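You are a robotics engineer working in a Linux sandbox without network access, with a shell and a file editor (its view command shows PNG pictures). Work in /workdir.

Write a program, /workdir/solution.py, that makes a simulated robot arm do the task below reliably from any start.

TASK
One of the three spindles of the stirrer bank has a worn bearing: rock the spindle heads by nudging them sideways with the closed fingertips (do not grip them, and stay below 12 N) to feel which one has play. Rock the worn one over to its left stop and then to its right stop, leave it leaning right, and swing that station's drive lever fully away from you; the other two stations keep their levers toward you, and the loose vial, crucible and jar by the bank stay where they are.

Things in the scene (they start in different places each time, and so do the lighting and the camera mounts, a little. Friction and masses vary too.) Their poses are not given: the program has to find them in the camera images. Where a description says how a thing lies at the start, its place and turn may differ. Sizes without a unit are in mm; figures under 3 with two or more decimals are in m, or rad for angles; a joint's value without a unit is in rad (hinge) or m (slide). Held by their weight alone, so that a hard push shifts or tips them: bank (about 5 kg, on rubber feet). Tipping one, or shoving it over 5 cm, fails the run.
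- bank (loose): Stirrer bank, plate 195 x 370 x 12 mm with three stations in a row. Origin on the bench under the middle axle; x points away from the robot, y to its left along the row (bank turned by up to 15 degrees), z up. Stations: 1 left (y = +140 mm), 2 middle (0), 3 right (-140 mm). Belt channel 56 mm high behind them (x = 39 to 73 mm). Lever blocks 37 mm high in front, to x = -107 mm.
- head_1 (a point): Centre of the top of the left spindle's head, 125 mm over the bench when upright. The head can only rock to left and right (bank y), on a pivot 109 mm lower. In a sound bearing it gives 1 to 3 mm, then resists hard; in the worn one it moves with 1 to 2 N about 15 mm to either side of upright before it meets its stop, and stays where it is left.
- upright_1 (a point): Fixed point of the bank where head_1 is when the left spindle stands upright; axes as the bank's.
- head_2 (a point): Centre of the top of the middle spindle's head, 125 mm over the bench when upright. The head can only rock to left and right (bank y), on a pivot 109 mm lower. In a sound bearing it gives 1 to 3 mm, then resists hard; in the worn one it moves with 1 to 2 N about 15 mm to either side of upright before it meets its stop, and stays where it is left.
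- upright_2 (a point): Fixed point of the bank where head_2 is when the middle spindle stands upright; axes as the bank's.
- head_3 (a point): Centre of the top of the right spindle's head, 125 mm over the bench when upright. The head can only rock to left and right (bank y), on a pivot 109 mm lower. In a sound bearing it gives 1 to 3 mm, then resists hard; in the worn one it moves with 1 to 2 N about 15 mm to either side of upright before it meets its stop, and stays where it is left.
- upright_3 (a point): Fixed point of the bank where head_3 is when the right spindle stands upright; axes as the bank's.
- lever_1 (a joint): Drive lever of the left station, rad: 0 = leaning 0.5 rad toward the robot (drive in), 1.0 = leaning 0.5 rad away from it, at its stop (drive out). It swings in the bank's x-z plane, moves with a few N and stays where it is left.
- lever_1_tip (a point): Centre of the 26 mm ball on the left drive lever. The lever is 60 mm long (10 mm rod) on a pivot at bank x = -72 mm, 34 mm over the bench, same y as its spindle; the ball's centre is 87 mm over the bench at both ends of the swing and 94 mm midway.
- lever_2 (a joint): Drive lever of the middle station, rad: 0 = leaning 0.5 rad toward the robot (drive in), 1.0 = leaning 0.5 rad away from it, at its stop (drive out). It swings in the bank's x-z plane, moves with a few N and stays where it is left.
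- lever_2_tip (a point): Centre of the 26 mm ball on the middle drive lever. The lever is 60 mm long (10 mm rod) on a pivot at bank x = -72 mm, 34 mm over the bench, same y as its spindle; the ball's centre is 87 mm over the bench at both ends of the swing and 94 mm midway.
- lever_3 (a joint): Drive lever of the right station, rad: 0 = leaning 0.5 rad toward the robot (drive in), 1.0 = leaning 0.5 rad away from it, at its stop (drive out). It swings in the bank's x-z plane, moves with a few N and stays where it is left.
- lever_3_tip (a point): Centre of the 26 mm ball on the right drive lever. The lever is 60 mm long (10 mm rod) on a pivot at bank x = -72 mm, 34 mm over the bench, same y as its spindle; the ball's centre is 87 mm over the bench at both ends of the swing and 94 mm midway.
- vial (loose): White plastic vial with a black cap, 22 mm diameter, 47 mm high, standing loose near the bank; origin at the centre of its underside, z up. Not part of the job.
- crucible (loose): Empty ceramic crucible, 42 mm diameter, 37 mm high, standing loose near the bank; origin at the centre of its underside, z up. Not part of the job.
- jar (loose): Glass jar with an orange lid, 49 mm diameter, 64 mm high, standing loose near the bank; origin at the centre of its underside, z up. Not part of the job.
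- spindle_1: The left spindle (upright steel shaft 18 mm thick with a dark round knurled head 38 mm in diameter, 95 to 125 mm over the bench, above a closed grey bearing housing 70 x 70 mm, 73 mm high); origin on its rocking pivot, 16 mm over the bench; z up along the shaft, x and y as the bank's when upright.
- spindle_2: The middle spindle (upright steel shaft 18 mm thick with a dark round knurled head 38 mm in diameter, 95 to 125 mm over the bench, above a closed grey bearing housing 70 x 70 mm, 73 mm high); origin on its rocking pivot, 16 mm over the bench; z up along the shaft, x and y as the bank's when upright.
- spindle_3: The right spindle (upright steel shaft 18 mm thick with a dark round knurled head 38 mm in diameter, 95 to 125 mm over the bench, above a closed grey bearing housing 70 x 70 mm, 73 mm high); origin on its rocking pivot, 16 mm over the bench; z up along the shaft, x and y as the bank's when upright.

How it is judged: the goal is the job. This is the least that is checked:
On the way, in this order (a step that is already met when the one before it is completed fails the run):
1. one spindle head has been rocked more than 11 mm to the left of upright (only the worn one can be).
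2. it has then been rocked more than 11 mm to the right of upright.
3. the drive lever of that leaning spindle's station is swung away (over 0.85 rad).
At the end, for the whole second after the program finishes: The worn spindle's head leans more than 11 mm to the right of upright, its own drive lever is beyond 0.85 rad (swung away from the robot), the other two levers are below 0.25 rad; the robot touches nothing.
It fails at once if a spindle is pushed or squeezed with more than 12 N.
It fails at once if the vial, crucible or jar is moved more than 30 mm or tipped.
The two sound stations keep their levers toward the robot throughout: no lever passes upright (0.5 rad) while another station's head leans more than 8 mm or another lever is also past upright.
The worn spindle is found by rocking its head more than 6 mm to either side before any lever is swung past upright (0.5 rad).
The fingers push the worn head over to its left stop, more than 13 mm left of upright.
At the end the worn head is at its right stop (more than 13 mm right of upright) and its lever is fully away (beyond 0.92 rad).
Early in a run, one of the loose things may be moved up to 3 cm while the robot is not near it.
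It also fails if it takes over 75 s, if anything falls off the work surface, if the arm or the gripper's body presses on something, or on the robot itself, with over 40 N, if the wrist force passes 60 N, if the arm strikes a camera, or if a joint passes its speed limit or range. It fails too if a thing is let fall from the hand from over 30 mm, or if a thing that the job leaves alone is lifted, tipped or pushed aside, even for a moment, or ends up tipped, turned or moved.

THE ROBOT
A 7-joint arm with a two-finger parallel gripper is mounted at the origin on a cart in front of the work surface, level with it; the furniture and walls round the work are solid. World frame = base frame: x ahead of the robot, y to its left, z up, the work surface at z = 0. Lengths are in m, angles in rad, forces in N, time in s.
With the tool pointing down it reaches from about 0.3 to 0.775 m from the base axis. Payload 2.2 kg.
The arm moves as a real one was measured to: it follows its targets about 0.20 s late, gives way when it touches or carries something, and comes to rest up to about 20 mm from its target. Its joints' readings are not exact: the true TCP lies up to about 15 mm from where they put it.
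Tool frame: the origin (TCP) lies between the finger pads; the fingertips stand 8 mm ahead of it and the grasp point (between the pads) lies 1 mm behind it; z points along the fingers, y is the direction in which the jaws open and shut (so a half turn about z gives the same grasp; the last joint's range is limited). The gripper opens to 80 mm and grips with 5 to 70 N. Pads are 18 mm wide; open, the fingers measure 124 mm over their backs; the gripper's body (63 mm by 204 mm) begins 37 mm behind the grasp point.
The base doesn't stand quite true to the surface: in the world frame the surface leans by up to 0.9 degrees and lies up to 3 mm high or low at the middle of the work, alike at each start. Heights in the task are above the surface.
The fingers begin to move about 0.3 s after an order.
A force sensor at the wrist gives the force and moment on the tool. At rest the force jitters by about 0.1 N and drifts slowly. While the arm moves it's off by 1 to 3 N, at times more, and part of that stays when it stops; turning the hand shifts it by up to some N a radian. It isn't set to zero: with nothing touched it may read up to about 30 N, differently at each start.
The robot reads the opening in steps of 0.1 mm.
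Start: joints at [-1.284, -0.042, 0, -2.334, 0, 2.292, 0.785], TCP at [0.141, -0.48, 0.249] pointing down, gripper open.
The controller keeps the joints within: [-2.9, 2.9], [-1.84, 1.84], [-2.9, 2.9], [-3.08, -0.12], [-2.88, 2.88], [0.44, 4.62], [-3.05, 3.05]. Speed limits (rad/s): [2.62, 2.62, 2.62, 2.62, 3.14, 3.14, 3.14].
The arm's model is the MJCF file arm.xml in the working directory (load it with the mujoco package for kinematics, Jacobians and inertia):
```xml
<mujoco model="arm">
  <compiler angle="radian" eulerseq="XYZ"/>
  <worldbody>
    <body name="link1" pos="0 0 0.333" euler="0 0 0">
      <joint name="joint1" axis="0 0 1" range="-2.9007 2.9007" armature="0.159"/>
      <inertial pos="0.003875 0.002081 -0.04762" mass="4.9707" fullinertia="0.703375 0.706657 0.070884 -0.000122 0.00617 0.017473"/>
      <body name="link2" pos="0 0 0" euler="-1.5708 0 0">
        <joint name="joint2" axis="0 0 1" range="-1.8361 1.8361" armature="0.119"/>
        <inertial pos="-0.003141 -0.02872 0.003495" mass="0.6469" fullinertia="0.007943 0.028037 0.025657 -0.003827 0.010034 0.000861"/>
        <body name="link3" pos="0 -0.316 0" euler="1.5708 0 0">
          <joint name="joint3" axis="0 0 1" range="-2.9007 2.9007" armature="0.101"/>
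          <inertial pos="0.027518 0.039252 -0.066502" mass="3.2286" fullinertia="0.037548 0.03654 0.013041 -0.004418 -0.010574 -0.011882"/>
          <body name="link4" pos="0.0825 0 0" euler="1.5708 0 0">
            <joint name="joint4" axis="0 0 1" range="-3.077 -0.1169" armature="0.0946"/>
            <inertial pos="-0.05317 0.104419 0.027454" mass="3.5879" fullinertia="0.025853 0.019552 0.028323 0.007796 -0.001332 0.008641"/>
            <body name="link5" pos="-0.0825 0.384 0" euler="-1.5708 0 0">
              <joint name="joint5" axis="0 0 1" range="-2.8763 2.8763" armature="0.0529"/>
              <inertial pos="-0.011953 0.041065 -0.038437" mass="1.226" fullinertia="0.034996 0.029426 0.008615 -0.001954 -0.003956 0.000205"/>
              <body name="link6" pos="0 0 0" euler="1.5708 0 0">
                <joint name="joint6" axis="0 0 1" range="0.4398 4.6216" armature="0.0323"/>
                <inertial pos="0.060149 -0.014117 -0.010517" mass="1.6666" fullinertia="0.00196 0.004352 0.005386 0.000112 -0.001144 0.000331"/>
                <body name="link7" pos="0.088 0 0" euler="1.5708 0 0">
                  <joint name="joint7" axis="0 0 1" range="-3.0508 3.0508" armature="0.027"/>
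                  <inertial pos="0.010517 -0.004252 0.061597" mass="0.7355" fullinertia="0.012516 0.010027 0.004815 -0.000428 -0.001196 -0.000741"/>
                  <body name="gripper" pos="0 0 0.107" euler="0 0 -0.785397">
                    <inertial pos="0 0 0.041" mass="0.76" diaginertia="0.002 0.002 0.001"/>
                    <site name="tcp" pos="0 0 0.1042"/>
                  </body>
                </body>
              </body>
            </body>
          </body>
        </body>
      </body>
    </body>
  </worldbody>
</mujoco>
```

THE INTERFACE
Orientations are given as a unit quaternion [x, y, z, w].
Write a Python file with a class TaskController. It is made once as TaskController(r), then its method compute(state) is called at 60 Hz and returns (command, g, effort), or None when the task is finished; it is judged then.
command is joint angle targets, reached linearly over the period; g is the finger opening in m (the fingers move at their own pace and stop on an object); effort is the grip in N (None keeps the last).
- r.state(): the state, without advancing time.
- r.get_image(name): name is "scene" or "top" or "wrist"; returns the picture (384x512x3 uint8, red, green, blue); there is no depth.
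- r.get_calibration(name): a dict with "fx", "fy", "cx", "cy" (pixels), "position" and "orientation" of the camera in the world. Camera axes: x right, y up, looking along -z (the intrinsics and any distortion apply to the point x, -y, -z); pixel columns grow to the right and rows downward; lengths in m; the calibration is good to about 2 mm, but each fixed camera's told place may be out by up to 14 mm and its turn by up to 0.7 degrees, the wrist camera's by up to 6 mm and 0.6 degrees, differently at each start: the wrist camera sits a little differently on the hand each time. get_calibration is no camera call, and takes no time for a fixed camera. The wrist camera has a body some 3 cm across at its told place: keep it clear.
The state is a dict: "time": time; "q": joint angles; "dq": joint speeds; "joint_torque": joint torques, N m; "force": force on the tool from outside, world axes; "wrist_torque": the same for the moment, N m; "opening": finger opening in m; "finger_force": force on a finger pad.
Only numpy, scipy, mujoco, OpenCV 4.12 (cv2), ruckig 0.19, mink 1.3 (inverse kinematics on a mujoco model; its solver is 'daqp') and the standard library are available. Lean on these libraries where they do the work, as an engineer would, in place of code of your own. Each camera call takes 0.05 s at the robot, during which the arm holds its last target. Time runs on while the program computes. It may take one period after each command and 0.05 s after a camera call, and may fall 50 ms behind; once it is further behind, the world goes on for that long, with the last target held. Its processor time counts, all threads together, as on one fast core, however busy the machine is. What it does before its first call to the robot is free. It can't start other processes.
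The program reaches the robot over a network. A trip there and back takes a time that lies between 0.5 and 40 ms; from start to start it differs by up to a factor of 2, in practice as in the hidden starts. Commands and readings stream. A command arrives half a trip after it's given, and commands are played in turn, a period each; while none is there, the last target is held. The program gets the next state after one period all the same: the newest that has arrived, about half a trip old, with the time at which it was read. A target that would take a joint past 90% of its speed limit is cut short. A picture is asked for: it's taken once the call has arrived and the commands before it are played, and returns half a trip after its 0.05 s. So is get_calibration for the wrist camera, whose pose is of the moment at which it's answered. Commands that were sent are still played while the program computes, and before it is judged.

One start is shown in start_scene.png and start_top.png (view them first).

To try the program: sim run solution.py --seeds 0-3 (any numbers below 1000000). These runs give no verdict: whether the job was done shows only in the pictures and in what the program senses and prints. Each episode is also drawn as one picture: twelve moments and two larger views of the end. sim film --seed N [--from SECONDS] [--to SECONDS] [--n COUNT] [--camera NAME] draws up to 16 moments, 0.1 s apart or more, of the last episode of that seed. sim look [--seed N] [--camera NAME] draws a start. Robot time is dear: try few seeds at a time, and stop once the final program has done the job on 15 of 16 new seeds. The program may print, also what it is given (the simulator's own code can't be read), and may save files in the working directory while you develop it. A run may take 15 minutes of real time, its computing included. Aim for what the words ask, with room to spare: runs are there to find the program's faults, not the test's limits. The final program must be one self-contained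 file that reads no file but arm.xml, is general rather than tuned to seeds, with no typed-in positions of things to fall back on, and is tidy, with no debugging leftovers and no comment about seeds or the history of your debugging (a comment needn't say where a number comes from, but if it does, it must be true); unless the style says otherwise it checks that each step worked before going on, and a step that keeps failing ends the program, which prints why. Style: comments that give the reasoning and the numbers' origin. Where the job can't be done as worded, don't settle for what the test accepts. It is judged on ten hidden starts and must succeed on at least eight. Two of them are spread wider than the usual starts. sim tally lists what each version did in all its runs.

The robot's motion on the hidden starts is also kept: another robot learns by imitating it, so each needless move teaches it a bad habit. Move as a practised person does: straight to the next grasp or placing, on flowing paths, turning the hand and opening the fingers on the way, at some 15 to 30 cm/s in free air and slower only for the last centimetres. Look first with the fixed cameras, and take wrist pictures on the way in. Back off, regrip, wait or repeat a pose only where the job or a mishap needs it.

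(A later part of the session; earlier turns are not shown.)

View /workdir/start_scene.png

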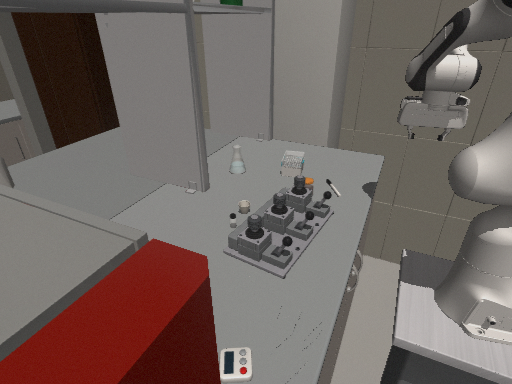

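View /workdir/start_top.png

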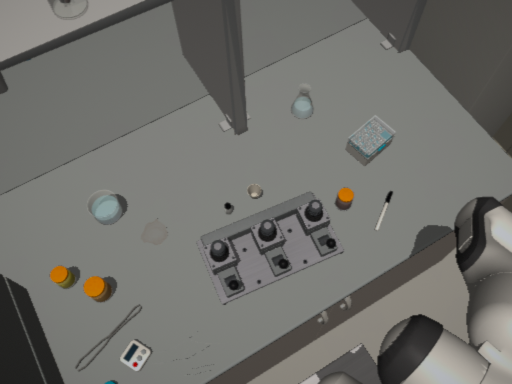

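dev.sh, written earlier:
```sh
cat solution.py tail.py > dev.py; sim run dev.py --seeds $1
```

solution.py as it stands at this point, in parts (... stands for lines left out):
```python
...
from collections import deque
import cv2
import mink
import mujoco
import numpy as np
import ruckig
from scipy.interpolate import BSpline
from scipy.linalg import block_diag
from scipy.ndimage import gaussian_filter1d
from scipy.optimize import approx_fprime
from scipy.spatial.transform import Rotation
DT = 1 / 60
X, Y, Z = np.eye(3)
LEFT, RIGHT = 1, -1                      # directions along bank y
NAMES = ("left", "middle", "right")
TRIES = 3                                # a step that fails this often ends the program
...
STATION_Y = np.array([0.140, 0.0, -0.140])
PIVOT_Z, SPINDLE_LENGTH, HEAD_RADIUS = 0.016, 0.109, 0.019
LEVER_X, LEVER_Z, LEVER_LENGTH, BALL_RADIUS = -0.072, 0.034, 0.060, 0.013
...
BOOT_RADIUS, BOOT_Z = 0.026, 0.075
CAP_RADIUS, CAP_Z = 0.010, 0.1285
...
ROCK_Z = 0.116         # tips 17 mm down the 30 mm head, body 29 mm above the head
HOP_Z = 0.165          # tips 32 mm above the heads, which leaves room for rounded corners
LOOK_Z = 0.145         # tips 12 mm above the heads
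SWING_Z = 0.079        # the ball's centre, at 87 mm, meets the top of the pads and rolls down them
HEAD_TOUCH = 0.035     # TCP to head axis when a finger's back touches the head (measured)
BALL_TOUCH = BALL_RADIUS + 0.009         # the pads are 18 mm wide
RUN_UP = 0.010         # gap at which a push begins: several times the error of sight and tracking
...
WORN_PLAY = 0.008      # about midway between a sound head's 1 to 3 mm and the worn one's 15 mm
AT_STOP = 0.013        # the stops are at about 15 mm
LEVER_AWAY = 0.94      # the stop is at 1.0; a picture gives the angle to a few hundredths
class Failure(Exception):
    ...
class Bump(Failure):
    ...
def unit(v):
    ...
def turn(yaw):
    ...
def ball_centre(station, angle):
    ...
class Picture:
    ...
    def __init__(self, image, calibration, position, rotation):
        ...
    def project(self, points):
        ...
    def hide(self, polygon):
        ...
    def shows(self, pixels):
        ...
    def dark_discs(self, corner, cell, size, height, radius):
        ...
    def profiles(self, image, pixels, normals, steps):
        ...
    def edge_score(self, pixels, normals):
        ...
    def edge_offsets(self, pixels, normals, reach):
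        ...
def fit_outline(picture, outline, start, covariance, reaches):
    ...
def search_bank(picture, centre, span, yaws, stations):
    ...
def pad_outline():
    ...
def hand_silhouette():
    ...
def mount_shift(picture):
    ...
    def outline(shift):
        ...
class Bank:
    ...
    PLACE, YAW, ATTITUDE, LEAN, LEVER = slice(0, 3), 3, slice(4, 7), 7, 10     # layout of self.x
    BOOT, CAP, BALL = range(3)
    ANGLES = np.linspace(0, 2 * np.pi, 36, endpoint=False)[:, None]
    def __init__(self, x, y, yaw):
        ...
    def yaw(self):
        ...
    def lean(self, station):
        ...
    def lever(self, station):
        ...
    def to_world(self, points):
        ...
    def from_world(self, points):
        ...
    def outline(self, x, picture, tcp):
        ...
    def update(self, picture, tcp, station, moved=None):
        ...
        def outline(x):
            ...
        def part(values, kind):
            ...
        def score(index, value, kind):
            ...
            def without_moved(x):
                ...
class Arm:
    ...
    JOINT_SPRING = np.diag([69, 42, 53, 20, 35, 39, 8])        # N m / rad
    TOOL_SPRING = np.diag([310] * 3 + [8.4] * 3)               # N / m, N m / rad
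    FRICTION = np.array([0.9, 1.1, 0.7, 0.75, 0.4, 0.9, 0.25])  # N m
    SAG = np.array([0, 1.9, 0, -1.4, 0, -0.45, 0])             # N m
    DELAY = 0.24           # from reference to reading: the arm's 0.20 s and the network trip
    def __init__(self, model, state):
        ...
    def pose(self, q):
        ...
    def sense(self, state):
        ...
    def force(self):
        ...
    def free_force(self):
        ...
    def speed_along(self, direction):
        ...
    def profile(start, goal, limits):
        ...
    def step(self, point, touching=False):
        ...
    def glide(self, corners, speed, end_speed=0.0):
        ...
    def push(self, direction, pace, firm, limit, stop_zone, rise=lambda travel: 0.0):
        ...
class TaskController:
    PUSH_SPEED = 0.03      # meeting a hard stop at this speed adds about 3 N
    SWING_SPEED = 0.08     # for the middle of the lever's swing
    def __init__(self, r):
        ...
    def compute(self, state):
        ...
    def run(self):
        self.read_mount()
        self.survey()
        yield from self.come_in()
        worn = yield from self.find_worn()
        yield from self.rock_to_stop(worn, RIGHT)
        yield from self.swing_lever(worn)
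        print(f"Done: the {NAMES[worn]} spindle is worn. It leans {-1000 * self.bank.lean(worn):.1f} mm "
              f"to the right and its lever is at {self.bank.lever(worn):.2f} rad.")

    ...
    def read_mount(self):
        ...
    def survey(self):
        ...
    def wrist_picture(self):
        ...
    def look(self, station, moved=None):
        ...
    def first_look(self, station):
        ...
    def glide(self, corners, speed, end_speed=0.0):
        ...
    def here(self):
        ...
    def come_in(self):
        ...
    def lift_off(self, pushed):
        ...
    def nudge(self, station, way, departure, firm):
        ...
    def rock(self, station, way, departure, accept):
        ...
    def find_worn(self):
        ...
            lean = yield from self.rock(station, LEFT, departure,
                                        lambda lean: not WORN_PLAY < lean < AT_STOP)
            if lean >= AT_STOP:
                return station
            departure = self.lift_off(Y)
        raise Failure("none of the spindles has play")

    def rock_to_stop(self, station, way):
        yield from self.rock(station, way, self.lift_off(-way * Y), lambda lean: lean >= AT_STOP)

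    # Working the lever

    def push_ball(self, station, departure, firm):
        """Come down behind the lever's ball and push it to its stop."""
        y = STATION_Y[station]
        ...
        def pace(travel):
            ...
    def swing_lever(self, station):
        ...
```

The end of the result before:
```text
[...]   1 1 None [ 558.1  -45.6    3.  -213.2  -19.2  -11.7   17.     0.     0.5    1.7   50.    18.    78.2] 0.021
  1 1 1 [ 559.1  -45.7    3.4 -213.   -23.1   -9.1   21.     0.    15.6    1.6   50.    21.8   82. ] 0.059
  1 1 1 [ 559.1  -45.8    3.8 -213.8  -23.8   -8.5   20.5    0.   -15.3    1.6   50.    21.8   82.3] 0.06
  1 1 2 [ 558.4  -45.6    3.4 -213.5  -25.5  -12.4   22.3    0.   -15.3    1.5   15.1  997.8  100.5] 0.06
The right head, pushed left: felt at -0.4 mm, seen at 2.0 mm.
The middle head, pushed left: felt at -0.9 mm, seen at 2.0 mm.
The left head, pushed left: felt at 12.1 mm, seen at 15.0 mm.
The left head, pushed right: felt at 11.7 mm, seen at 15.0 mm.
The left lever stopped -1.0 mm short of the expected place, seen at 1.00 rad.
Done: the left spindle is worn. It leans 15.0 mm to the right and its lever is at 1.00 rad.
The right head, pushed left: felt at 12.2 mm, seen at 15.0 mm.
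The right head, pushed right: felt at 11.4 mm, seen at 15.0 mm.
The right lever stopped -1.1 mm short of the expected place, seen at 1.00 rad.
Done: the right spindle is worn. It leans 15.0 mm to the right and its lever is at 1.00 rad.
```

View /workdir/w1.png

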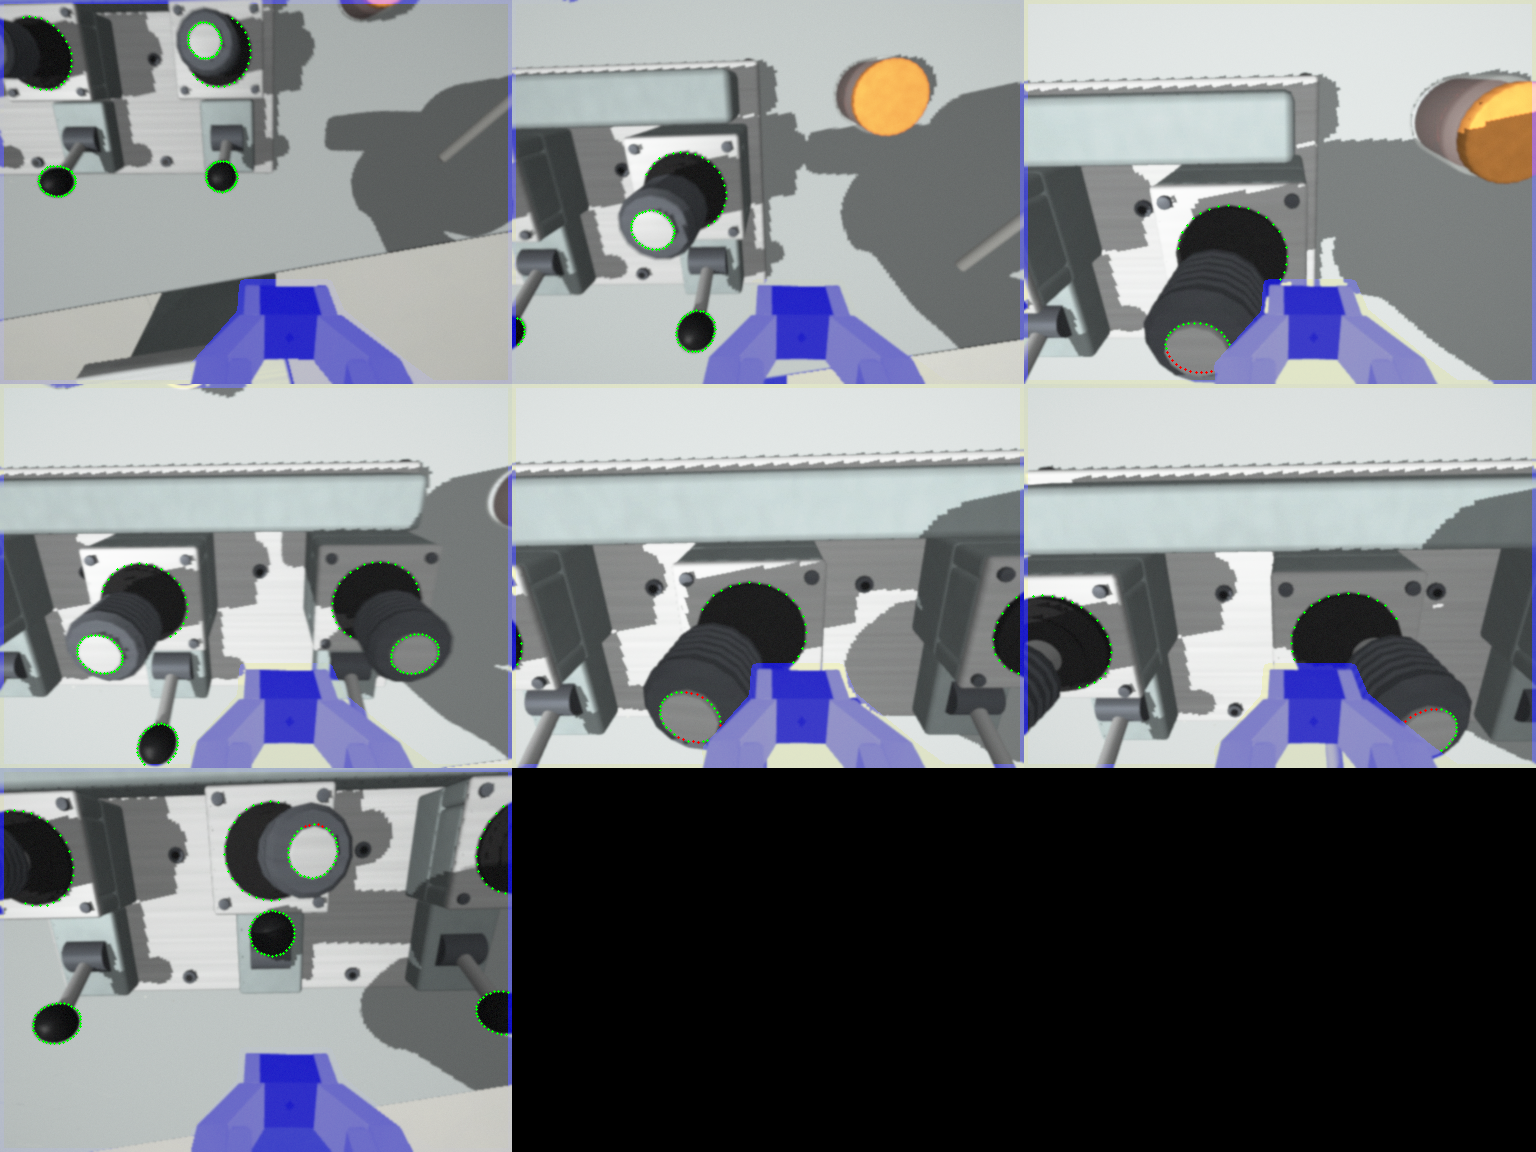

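```bash
cd /workdir; python - <<'E'
s=open('solution.py').read()
def rep(a,b):
    global s
    assert s.count(a)==1,a
    s=s.replace(a,b)
rep('''        yield from self.rock_to_stop(worn, RIGHT)
        yield from self.swing_lever(worn)
''','''        yield from self.lean_right(worn, self.lift_off(Y))
        yield from self.swing_lever(worn)
        # With the hand clear, make sure that the head has stayed over.
        if self.look(worn, Bank.CAP) and -self.bank.lean(worn) < AT_STOP:
            yield from self.lean_right(worn, [])
            yield from self.glide(self.lift_off(-Y), 0.2)
''')
rep('''    def rock_to_stop(self, station, way):
        yield from self.rock(station, way, self.lift_off(-way * Y), lambda lean: lean >= AT_STOP)
''','''    def lean_right(self, station, departure):
        yield from self.rock(station, RIGHT, departure, lambda lean: lean >= AT_STOP)
''')
open('solution.py','w').write(s)
E
sh dev.sh 4-7; python an.py 4
```

```text
seed 4: ran (19.41 s, 0.05 s of it while the program computed)
  peaks (forces smoothed over 0.04 s; joint_speed as a share of its limit): {'wrist_N': 9.24, 'joint_speed': 0.33}
  printed:
    The right head, pushed left: felt at 1.4 mm, seen at 1.7 mm.
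    The middle head, pushed left: felt at 2.3 mm, seen at 1.3 mm.
    The left head, pushed left: felt at 15.5 mm, seen at 15.4 mm.
    The left head, pushed right: felt at 16.1 mm, seen at 15.2 mm.
    The left lever stopped -2.7 mm short of the expected place, seen at 1.00 rad.
    Done: the left spindle is worn. It leans 15.6 mm to the right and its lever is at 1.00 rad.
    data/r1799219672626107364.pkl
seed 5: ran (16.77 s)
  peaks (forces smoothed over 0.04 s; joint_speed as a share of its limit): {'wrist_N': 9.73, 'joint_speed': 0.33}
  printed:
    The right head, pushed left: felt at 1.9 mm, seen at 1.8 mm.
    The middle head, pushed left: felt at 15.5 mm, seen at 16.0 mm.
    The middle head, pushed right: felt at 15.7 mm, seen at 15.4 mm.
    The middle lever stopped -2.9 mm short of the expected place, seen at 1.00 rad.
    Done: the middle spindle is worn. It leans 15.5 mm to the right and its lever is at 1.00 rad.
    data/r1799219660857179487.pkl
seed 6: ran (16.07 s)
  peaks (forces smoothed over 0.04 s; joint_speed as a share of its limit): {'wrist_N': 10.79, 'joint_speed': 0.26}
  printed:
    The right head, pushed left: felt at 1.4 mm, seen at 2.0 mm.
    The middle head, pushed left: felt at 15.5 mm, seen at 16.3 mm.
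    The middle head, pushed right: felt at 16.3 mm, seen at 15.8 mm.
    The middle lever stopped -2.1 mm short of the expected place, seen at 1.00 rad.
    Done: the middle spindle is worn. It leans 15.5 mm to the right and its lever is at 1.00 rad.
    data/r1799219658182817046.pkl
seed 7: ran (14.07 s)
  peaks (forces smoothed over 0.04 s; joint_speed as a share of its limit): {'wrist_N': 10.39, 'joint_speed': 0.32}
  printed:
    The right head, pushed left: felt at 15.6 mm, seen at 16.0 mm.
    The right head, pushed right: felt at 15.6 mm, seen at 15.5 mm.
    The right lever stopped -2.7 mm short of the expected place, seen at 0.99 rad.
    Done: the right spindle is worn. It leans 15.2 mm to the right and its lever is at 0.99 rad.
    data/r1799219651418700309.pkl
seed 4 drawn, picture: /workdir/pics/film_17_4.png
seed 5 drawn, picture: /workdir/pics/film_17_5.png
seed 6 drawn, picture: /workdir/pics/film_17_6.png
seed 7 drawn, picture: /workdir/pics/film_17_7.png
4 run
data/r1799219651418700309.pkl mount [-0.3  1.9  0.6] True top [ 672.     2.     0.  -139.6] maxgap [75.  83.3 83.3]
  1 2 None [ 666.7   -8.8    2.1 -129.4  -15.4   -4.9    5.2    0.     0.     0.7   50.    24.2  -20.1] [ -57.7 -195.8  245.4] [21 36 36] [21 36 36]
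  1 2 None [ 666.8   -7.9    4.6 -126.2  -17.4   -5.4    3.9    0.     0.     0.6   50.    26.5  -22.6] [  -5.1 -205.   166.9] [23 36 24] [23 36 24]
  1 2 1 [ 670.2   -7.4    6.2 -131.   -20.1   -4.4    9.6    0.     0.    16.    50.    27.8  -18.5] [  -0.6 -159.4  116.8] [19 19  0] [19 28  0]
  1 2 1 [ 671.2   -7.9    6.  -132.3  -23.6   -2.4   11.7    0.     0.   -15.5   50.    29.1  -14.6] [  -1.7 -120.6  117.9] [19 16  0] [19 24  0]
  1 2 2 [ 670.2   -7.5    4.4 -135.2  -18.6   -6.1   14.6    0.     0.   -15.4   50.    22.2  994.4] [ -72.1 -143.2  192.5] [22 36 36] [22 36 36]
  1 2 1 [ 669.9   -7.9    3.6 -134.6  -16.5   -7.4   14.4    0.     0.   -15.2   50.    23.6  992.8] [ -72.6 -142.7  198.3] [22 36 36] [22 36 36]
data/r1799219658182817046.pkl mount [-0.3 -2.1  3.6] True top [ 540.  -103.     0.   -69.8] maxgap [83.3 83.3 83.4]
  1 2 None [ 533.1 -107.7   -0.3  -40.7   -7.4   -2.4  -11.8    0.     0.     0.6   50.    59.1    6.5] [ -53.5 -193.7  248. ] [21 36 36] [21 36 36]
  1 2 None [ 533.3 -107.3    1.9  -38.9   -8.8   -3.8  -12.3    0.     0.     0.7   50.    60.9    4.1] [  -6.3 -202.2  169.1] [23 36 36] [23 36 36]
  1 2 1 [ 536.9 -106.7    3.5  -42.8  -11.7   -5.4   -7.7    0.     0.     2.    50.    61.7    6.8] [  -2.7 -173.6  115.7] [21 26  0] [21 32  0]
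  1 1 None [ 540.3 -105.9    3.3  -51.5  -17.6   -8.1    3.     0.     0.3    1.5   50.    63.     9.8] [  0.2 -78.1 159.7] [23 36 36] [23 36 36]
  1 1 1 [ 542.5 -105.7    3.4  -53.8  -18.9   -9.1    9.3    0.    16.3    1.5   50.    64.2   10.7] [ -2.7 -19.4 118.5] [20 35  0] [20 36  0]
  1 1 1 [ 543.4 -105.8    3.6  -56.   -18.7  -10.5    9.5    0.   -15.8    1.5   50.    62.8    9.6] [ -2.8  18.7 118.6] [20 21  0] [20 25  0]
  1 1 2 [ 542.3 -105.2    2.6  -57.6  -18.8   -9.4   12.7    0.   -15.5    1.4   53.2  996.4   31.6] [-72.2  -3.3 189.1] [22 36 36] [22 36 36]
  1 1 1 [ 542.1 -105.2    2.6  -58.   -18.6   -9.2   12.3    0.   -15.5    1.4   51.8  996.6   34.7] [-72.8  -3.1 195.1] [22 36 36] [22 36 36]
data/r1799219660857179487.pkl mount [-4.4 -1.5 -3.3] True top [ 660.   -28.     0.  -139.6] maxgap [75.  75.  83.3]
  1 2 None [ 668.4  -35.4    0.9 -115.8  -13.2   -8.2   11.4    0.     0.     0.7   50.    68.5  -26.3] [ -73.1 -198.4  246.5] [21 36 36] [21 36 36]
  1 2 None [ 667.8  -33.4    4.3 -110.9  -17.8   -8.7    7.3    0.     0.     0.6   50.    72.6  -25. ] [  -9.1 -205.7  167.5] [22 36 18] [22 36 18]
  1 2 1 [ 669.7  -32.7    6.1 -112.8  -19.7  -10.6    9.8    0.     0.     1.8   50.    73.3  -24. ] [  -0.6 -173.1  116.5] [20 21  0] [20 23  0]
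  1 1 None [ 670.2  -33.5    6.4 -114.6  -24.   -13.1   11.7    0.     0.3    1.5   50.    75.7  -22.2] [  1.8 -76.4 159.4] [22 34 14] [22 36 14]
  1 1 1 [ 671.   -31.7    6.  -113.8  -27.2  -14.1   15.7    0.    16.     1.4   50.    77.6  -20.2] [ -2.1 -19.5 117.8] [19 29  0] [19 30  0]
  1 1 1 [ 671.2  -32.2    6.5 -115.7  -28.1  -15.5   14.8    0.   -15.4    1.4   50.    76.4  -20.8] [  2.   19.3 116.3] [17 15  0] [17 16  0]
  1 1 2 [ 670.4  -32.     4.8 -115.4  -27.   -17.6   16.6    0.   -15.5    1.4    1.1  997.6   -5.7] [-72.7  -2.6 191.7] [22 36 36] [22 36 36]
  1 1 1 [ 670.1  -32.     4.8 -115.7  -27.   -17.8   16.3    0.3  -15.5    1.4   -0.5  996.6   -3.7] [-73.2  -2.6 197.3] [22 36 36] [22 36 36]
data/r1799219672626107364.pkl mount [-1.8 -0.  -4.9] True top [ 585.    17.     0.  -209.4] maxgap [83.3 83.3 83.4]
  1 2 None [ 601.     6.1   -1.7 -200.1   -4.7   -8.6    5.5    0.     0.     0.8   50.    49.8   45.2] [ -75.7 -203.1  250.5] [21 36 36] [21 36 36]
  1 2 None [ 600.4    7.4    1.2 -197.1   -8.4  -11.2    3.1    0.     0.     0.8   50.    53.7   47.6] [  -9.6 -204.3  169.6] [22 36 23] [22 36 23]
  1 2 1 [ 603.3    7.9    3.3 -200.   -11.   -12.9    6.7    0.     0.     1.7   50.    54.7   49.3] [  -3.8 -173.6  115.4] [21 25  0] [21 29  0]
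  1 1 None [ 605.3    6.6    4.  -205.5  -14.8  -13.6   12.7    0.     0.2    1.4   50.    55.9   51.5] [ -2.4 -76.8 160.4] [23 36 19] [23 36 19]
  1 1 1 [ 606.8    8.2    4.2 -205.4  -15.7  -14.4   16.8    0.     1.3    1.4   50.    57.6   52.2] [ -1.9 -32.7 118.7] [21 23  0] [21 27  0]
  1 0 None [ 607.3    7.3    4.3 -208.3  -16.9  -16.    17.7    0.1    1.3    1.4   30.6   56.7   51.7] [ -5.2  60.9 162.9] [23 36 22] [23 36 22]
  1 0 1 [ 608.6    8.6    4.7 -208.6  -16.7  -16.2   20.6   15.4    1.3    1.4   32.6   56.9   51.9] [  0.4 120.6 118.8] [18 22  0] [18 27  0]
  1 0 1 [ 608.8    8.1    5.5 -209.2  -16.8  -16.7   20.9  -15.2    1.3    1.4   31.9   56.8   51.7] [  3.  158.9 117.4] [17 13  0] [17 17  0]
  1 0 2 [ 607.9    8.7    3.8 -210.5  -19.   -19.    20.8  -15.6    1.2    1.3  998.7   55.7   51.5] [-72.2 137.4 191.7] [22 36 36] [22 36 36]
  1 0 1 [ 607.6    8.9    3.3 -211.   -21.   -19.3   20.7  -15.6    1.2    1.3  997.4   56.3   51.9] [-72.4 137.  197.7] [22 36 35] [22 36 36]
```

View /workdir/pl3.png

View /workdir/pl1.png

```bash
cd /workdir; sim film --seed 5 --from 11.5 --to 15.8 --n 12 --camera scene
```

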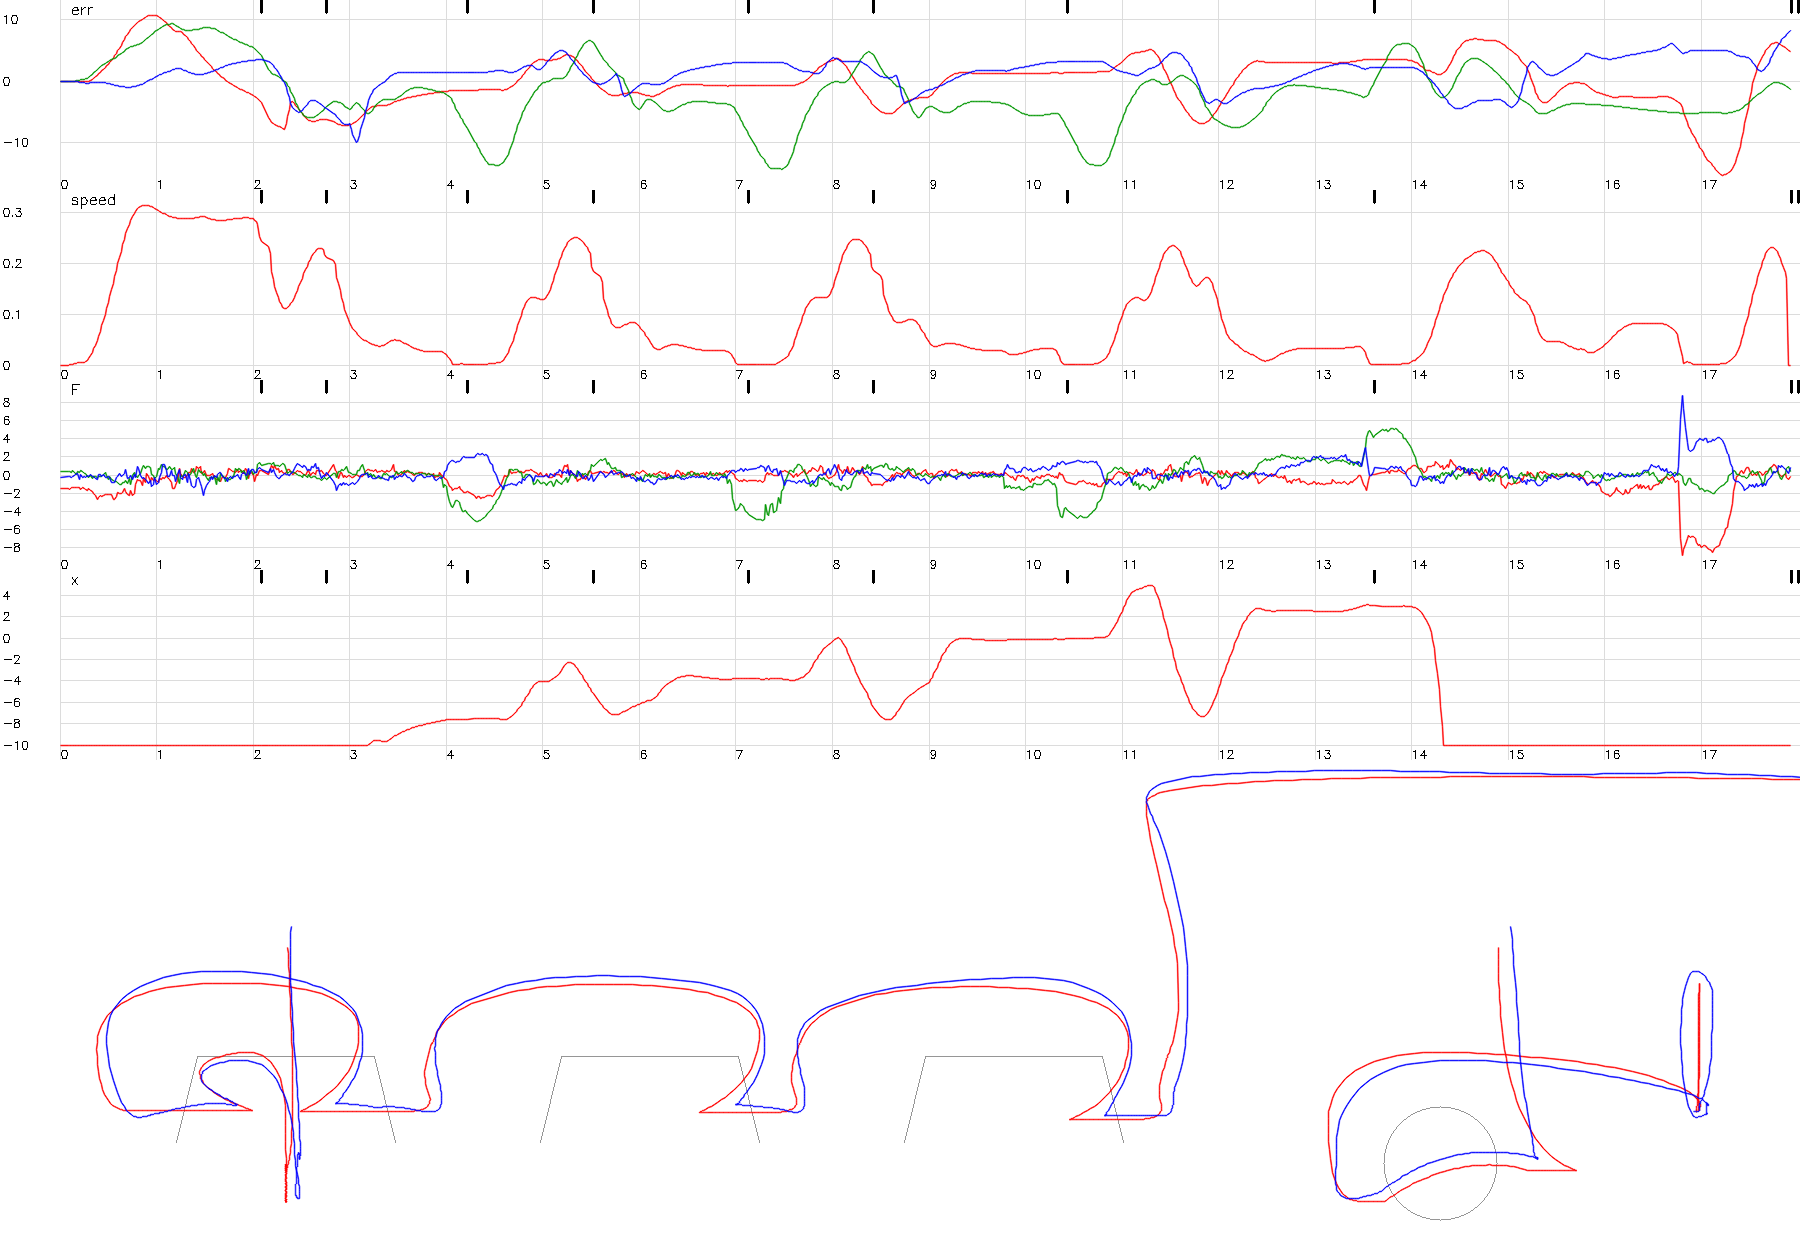

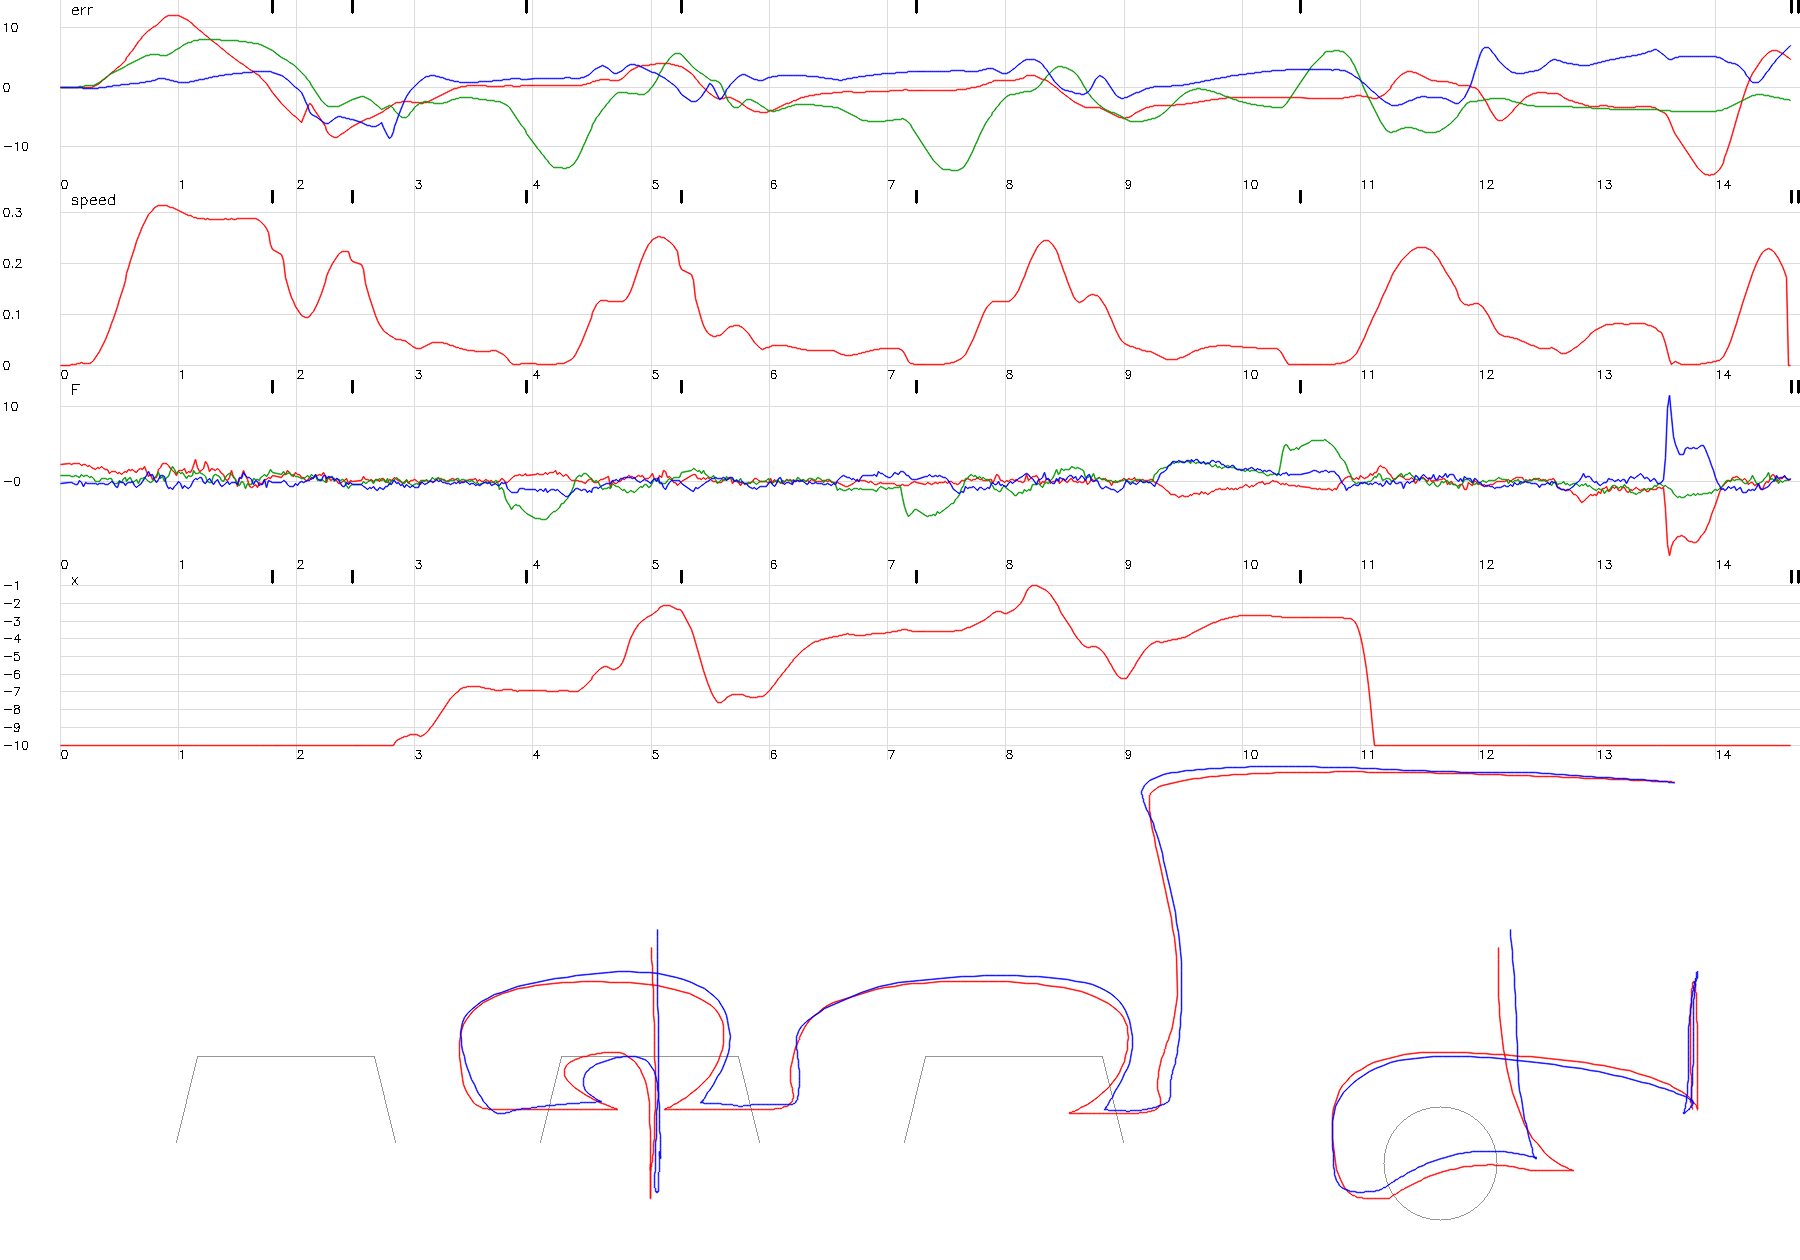

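```text
picture: /workdir/pics/part_0_5.png
```

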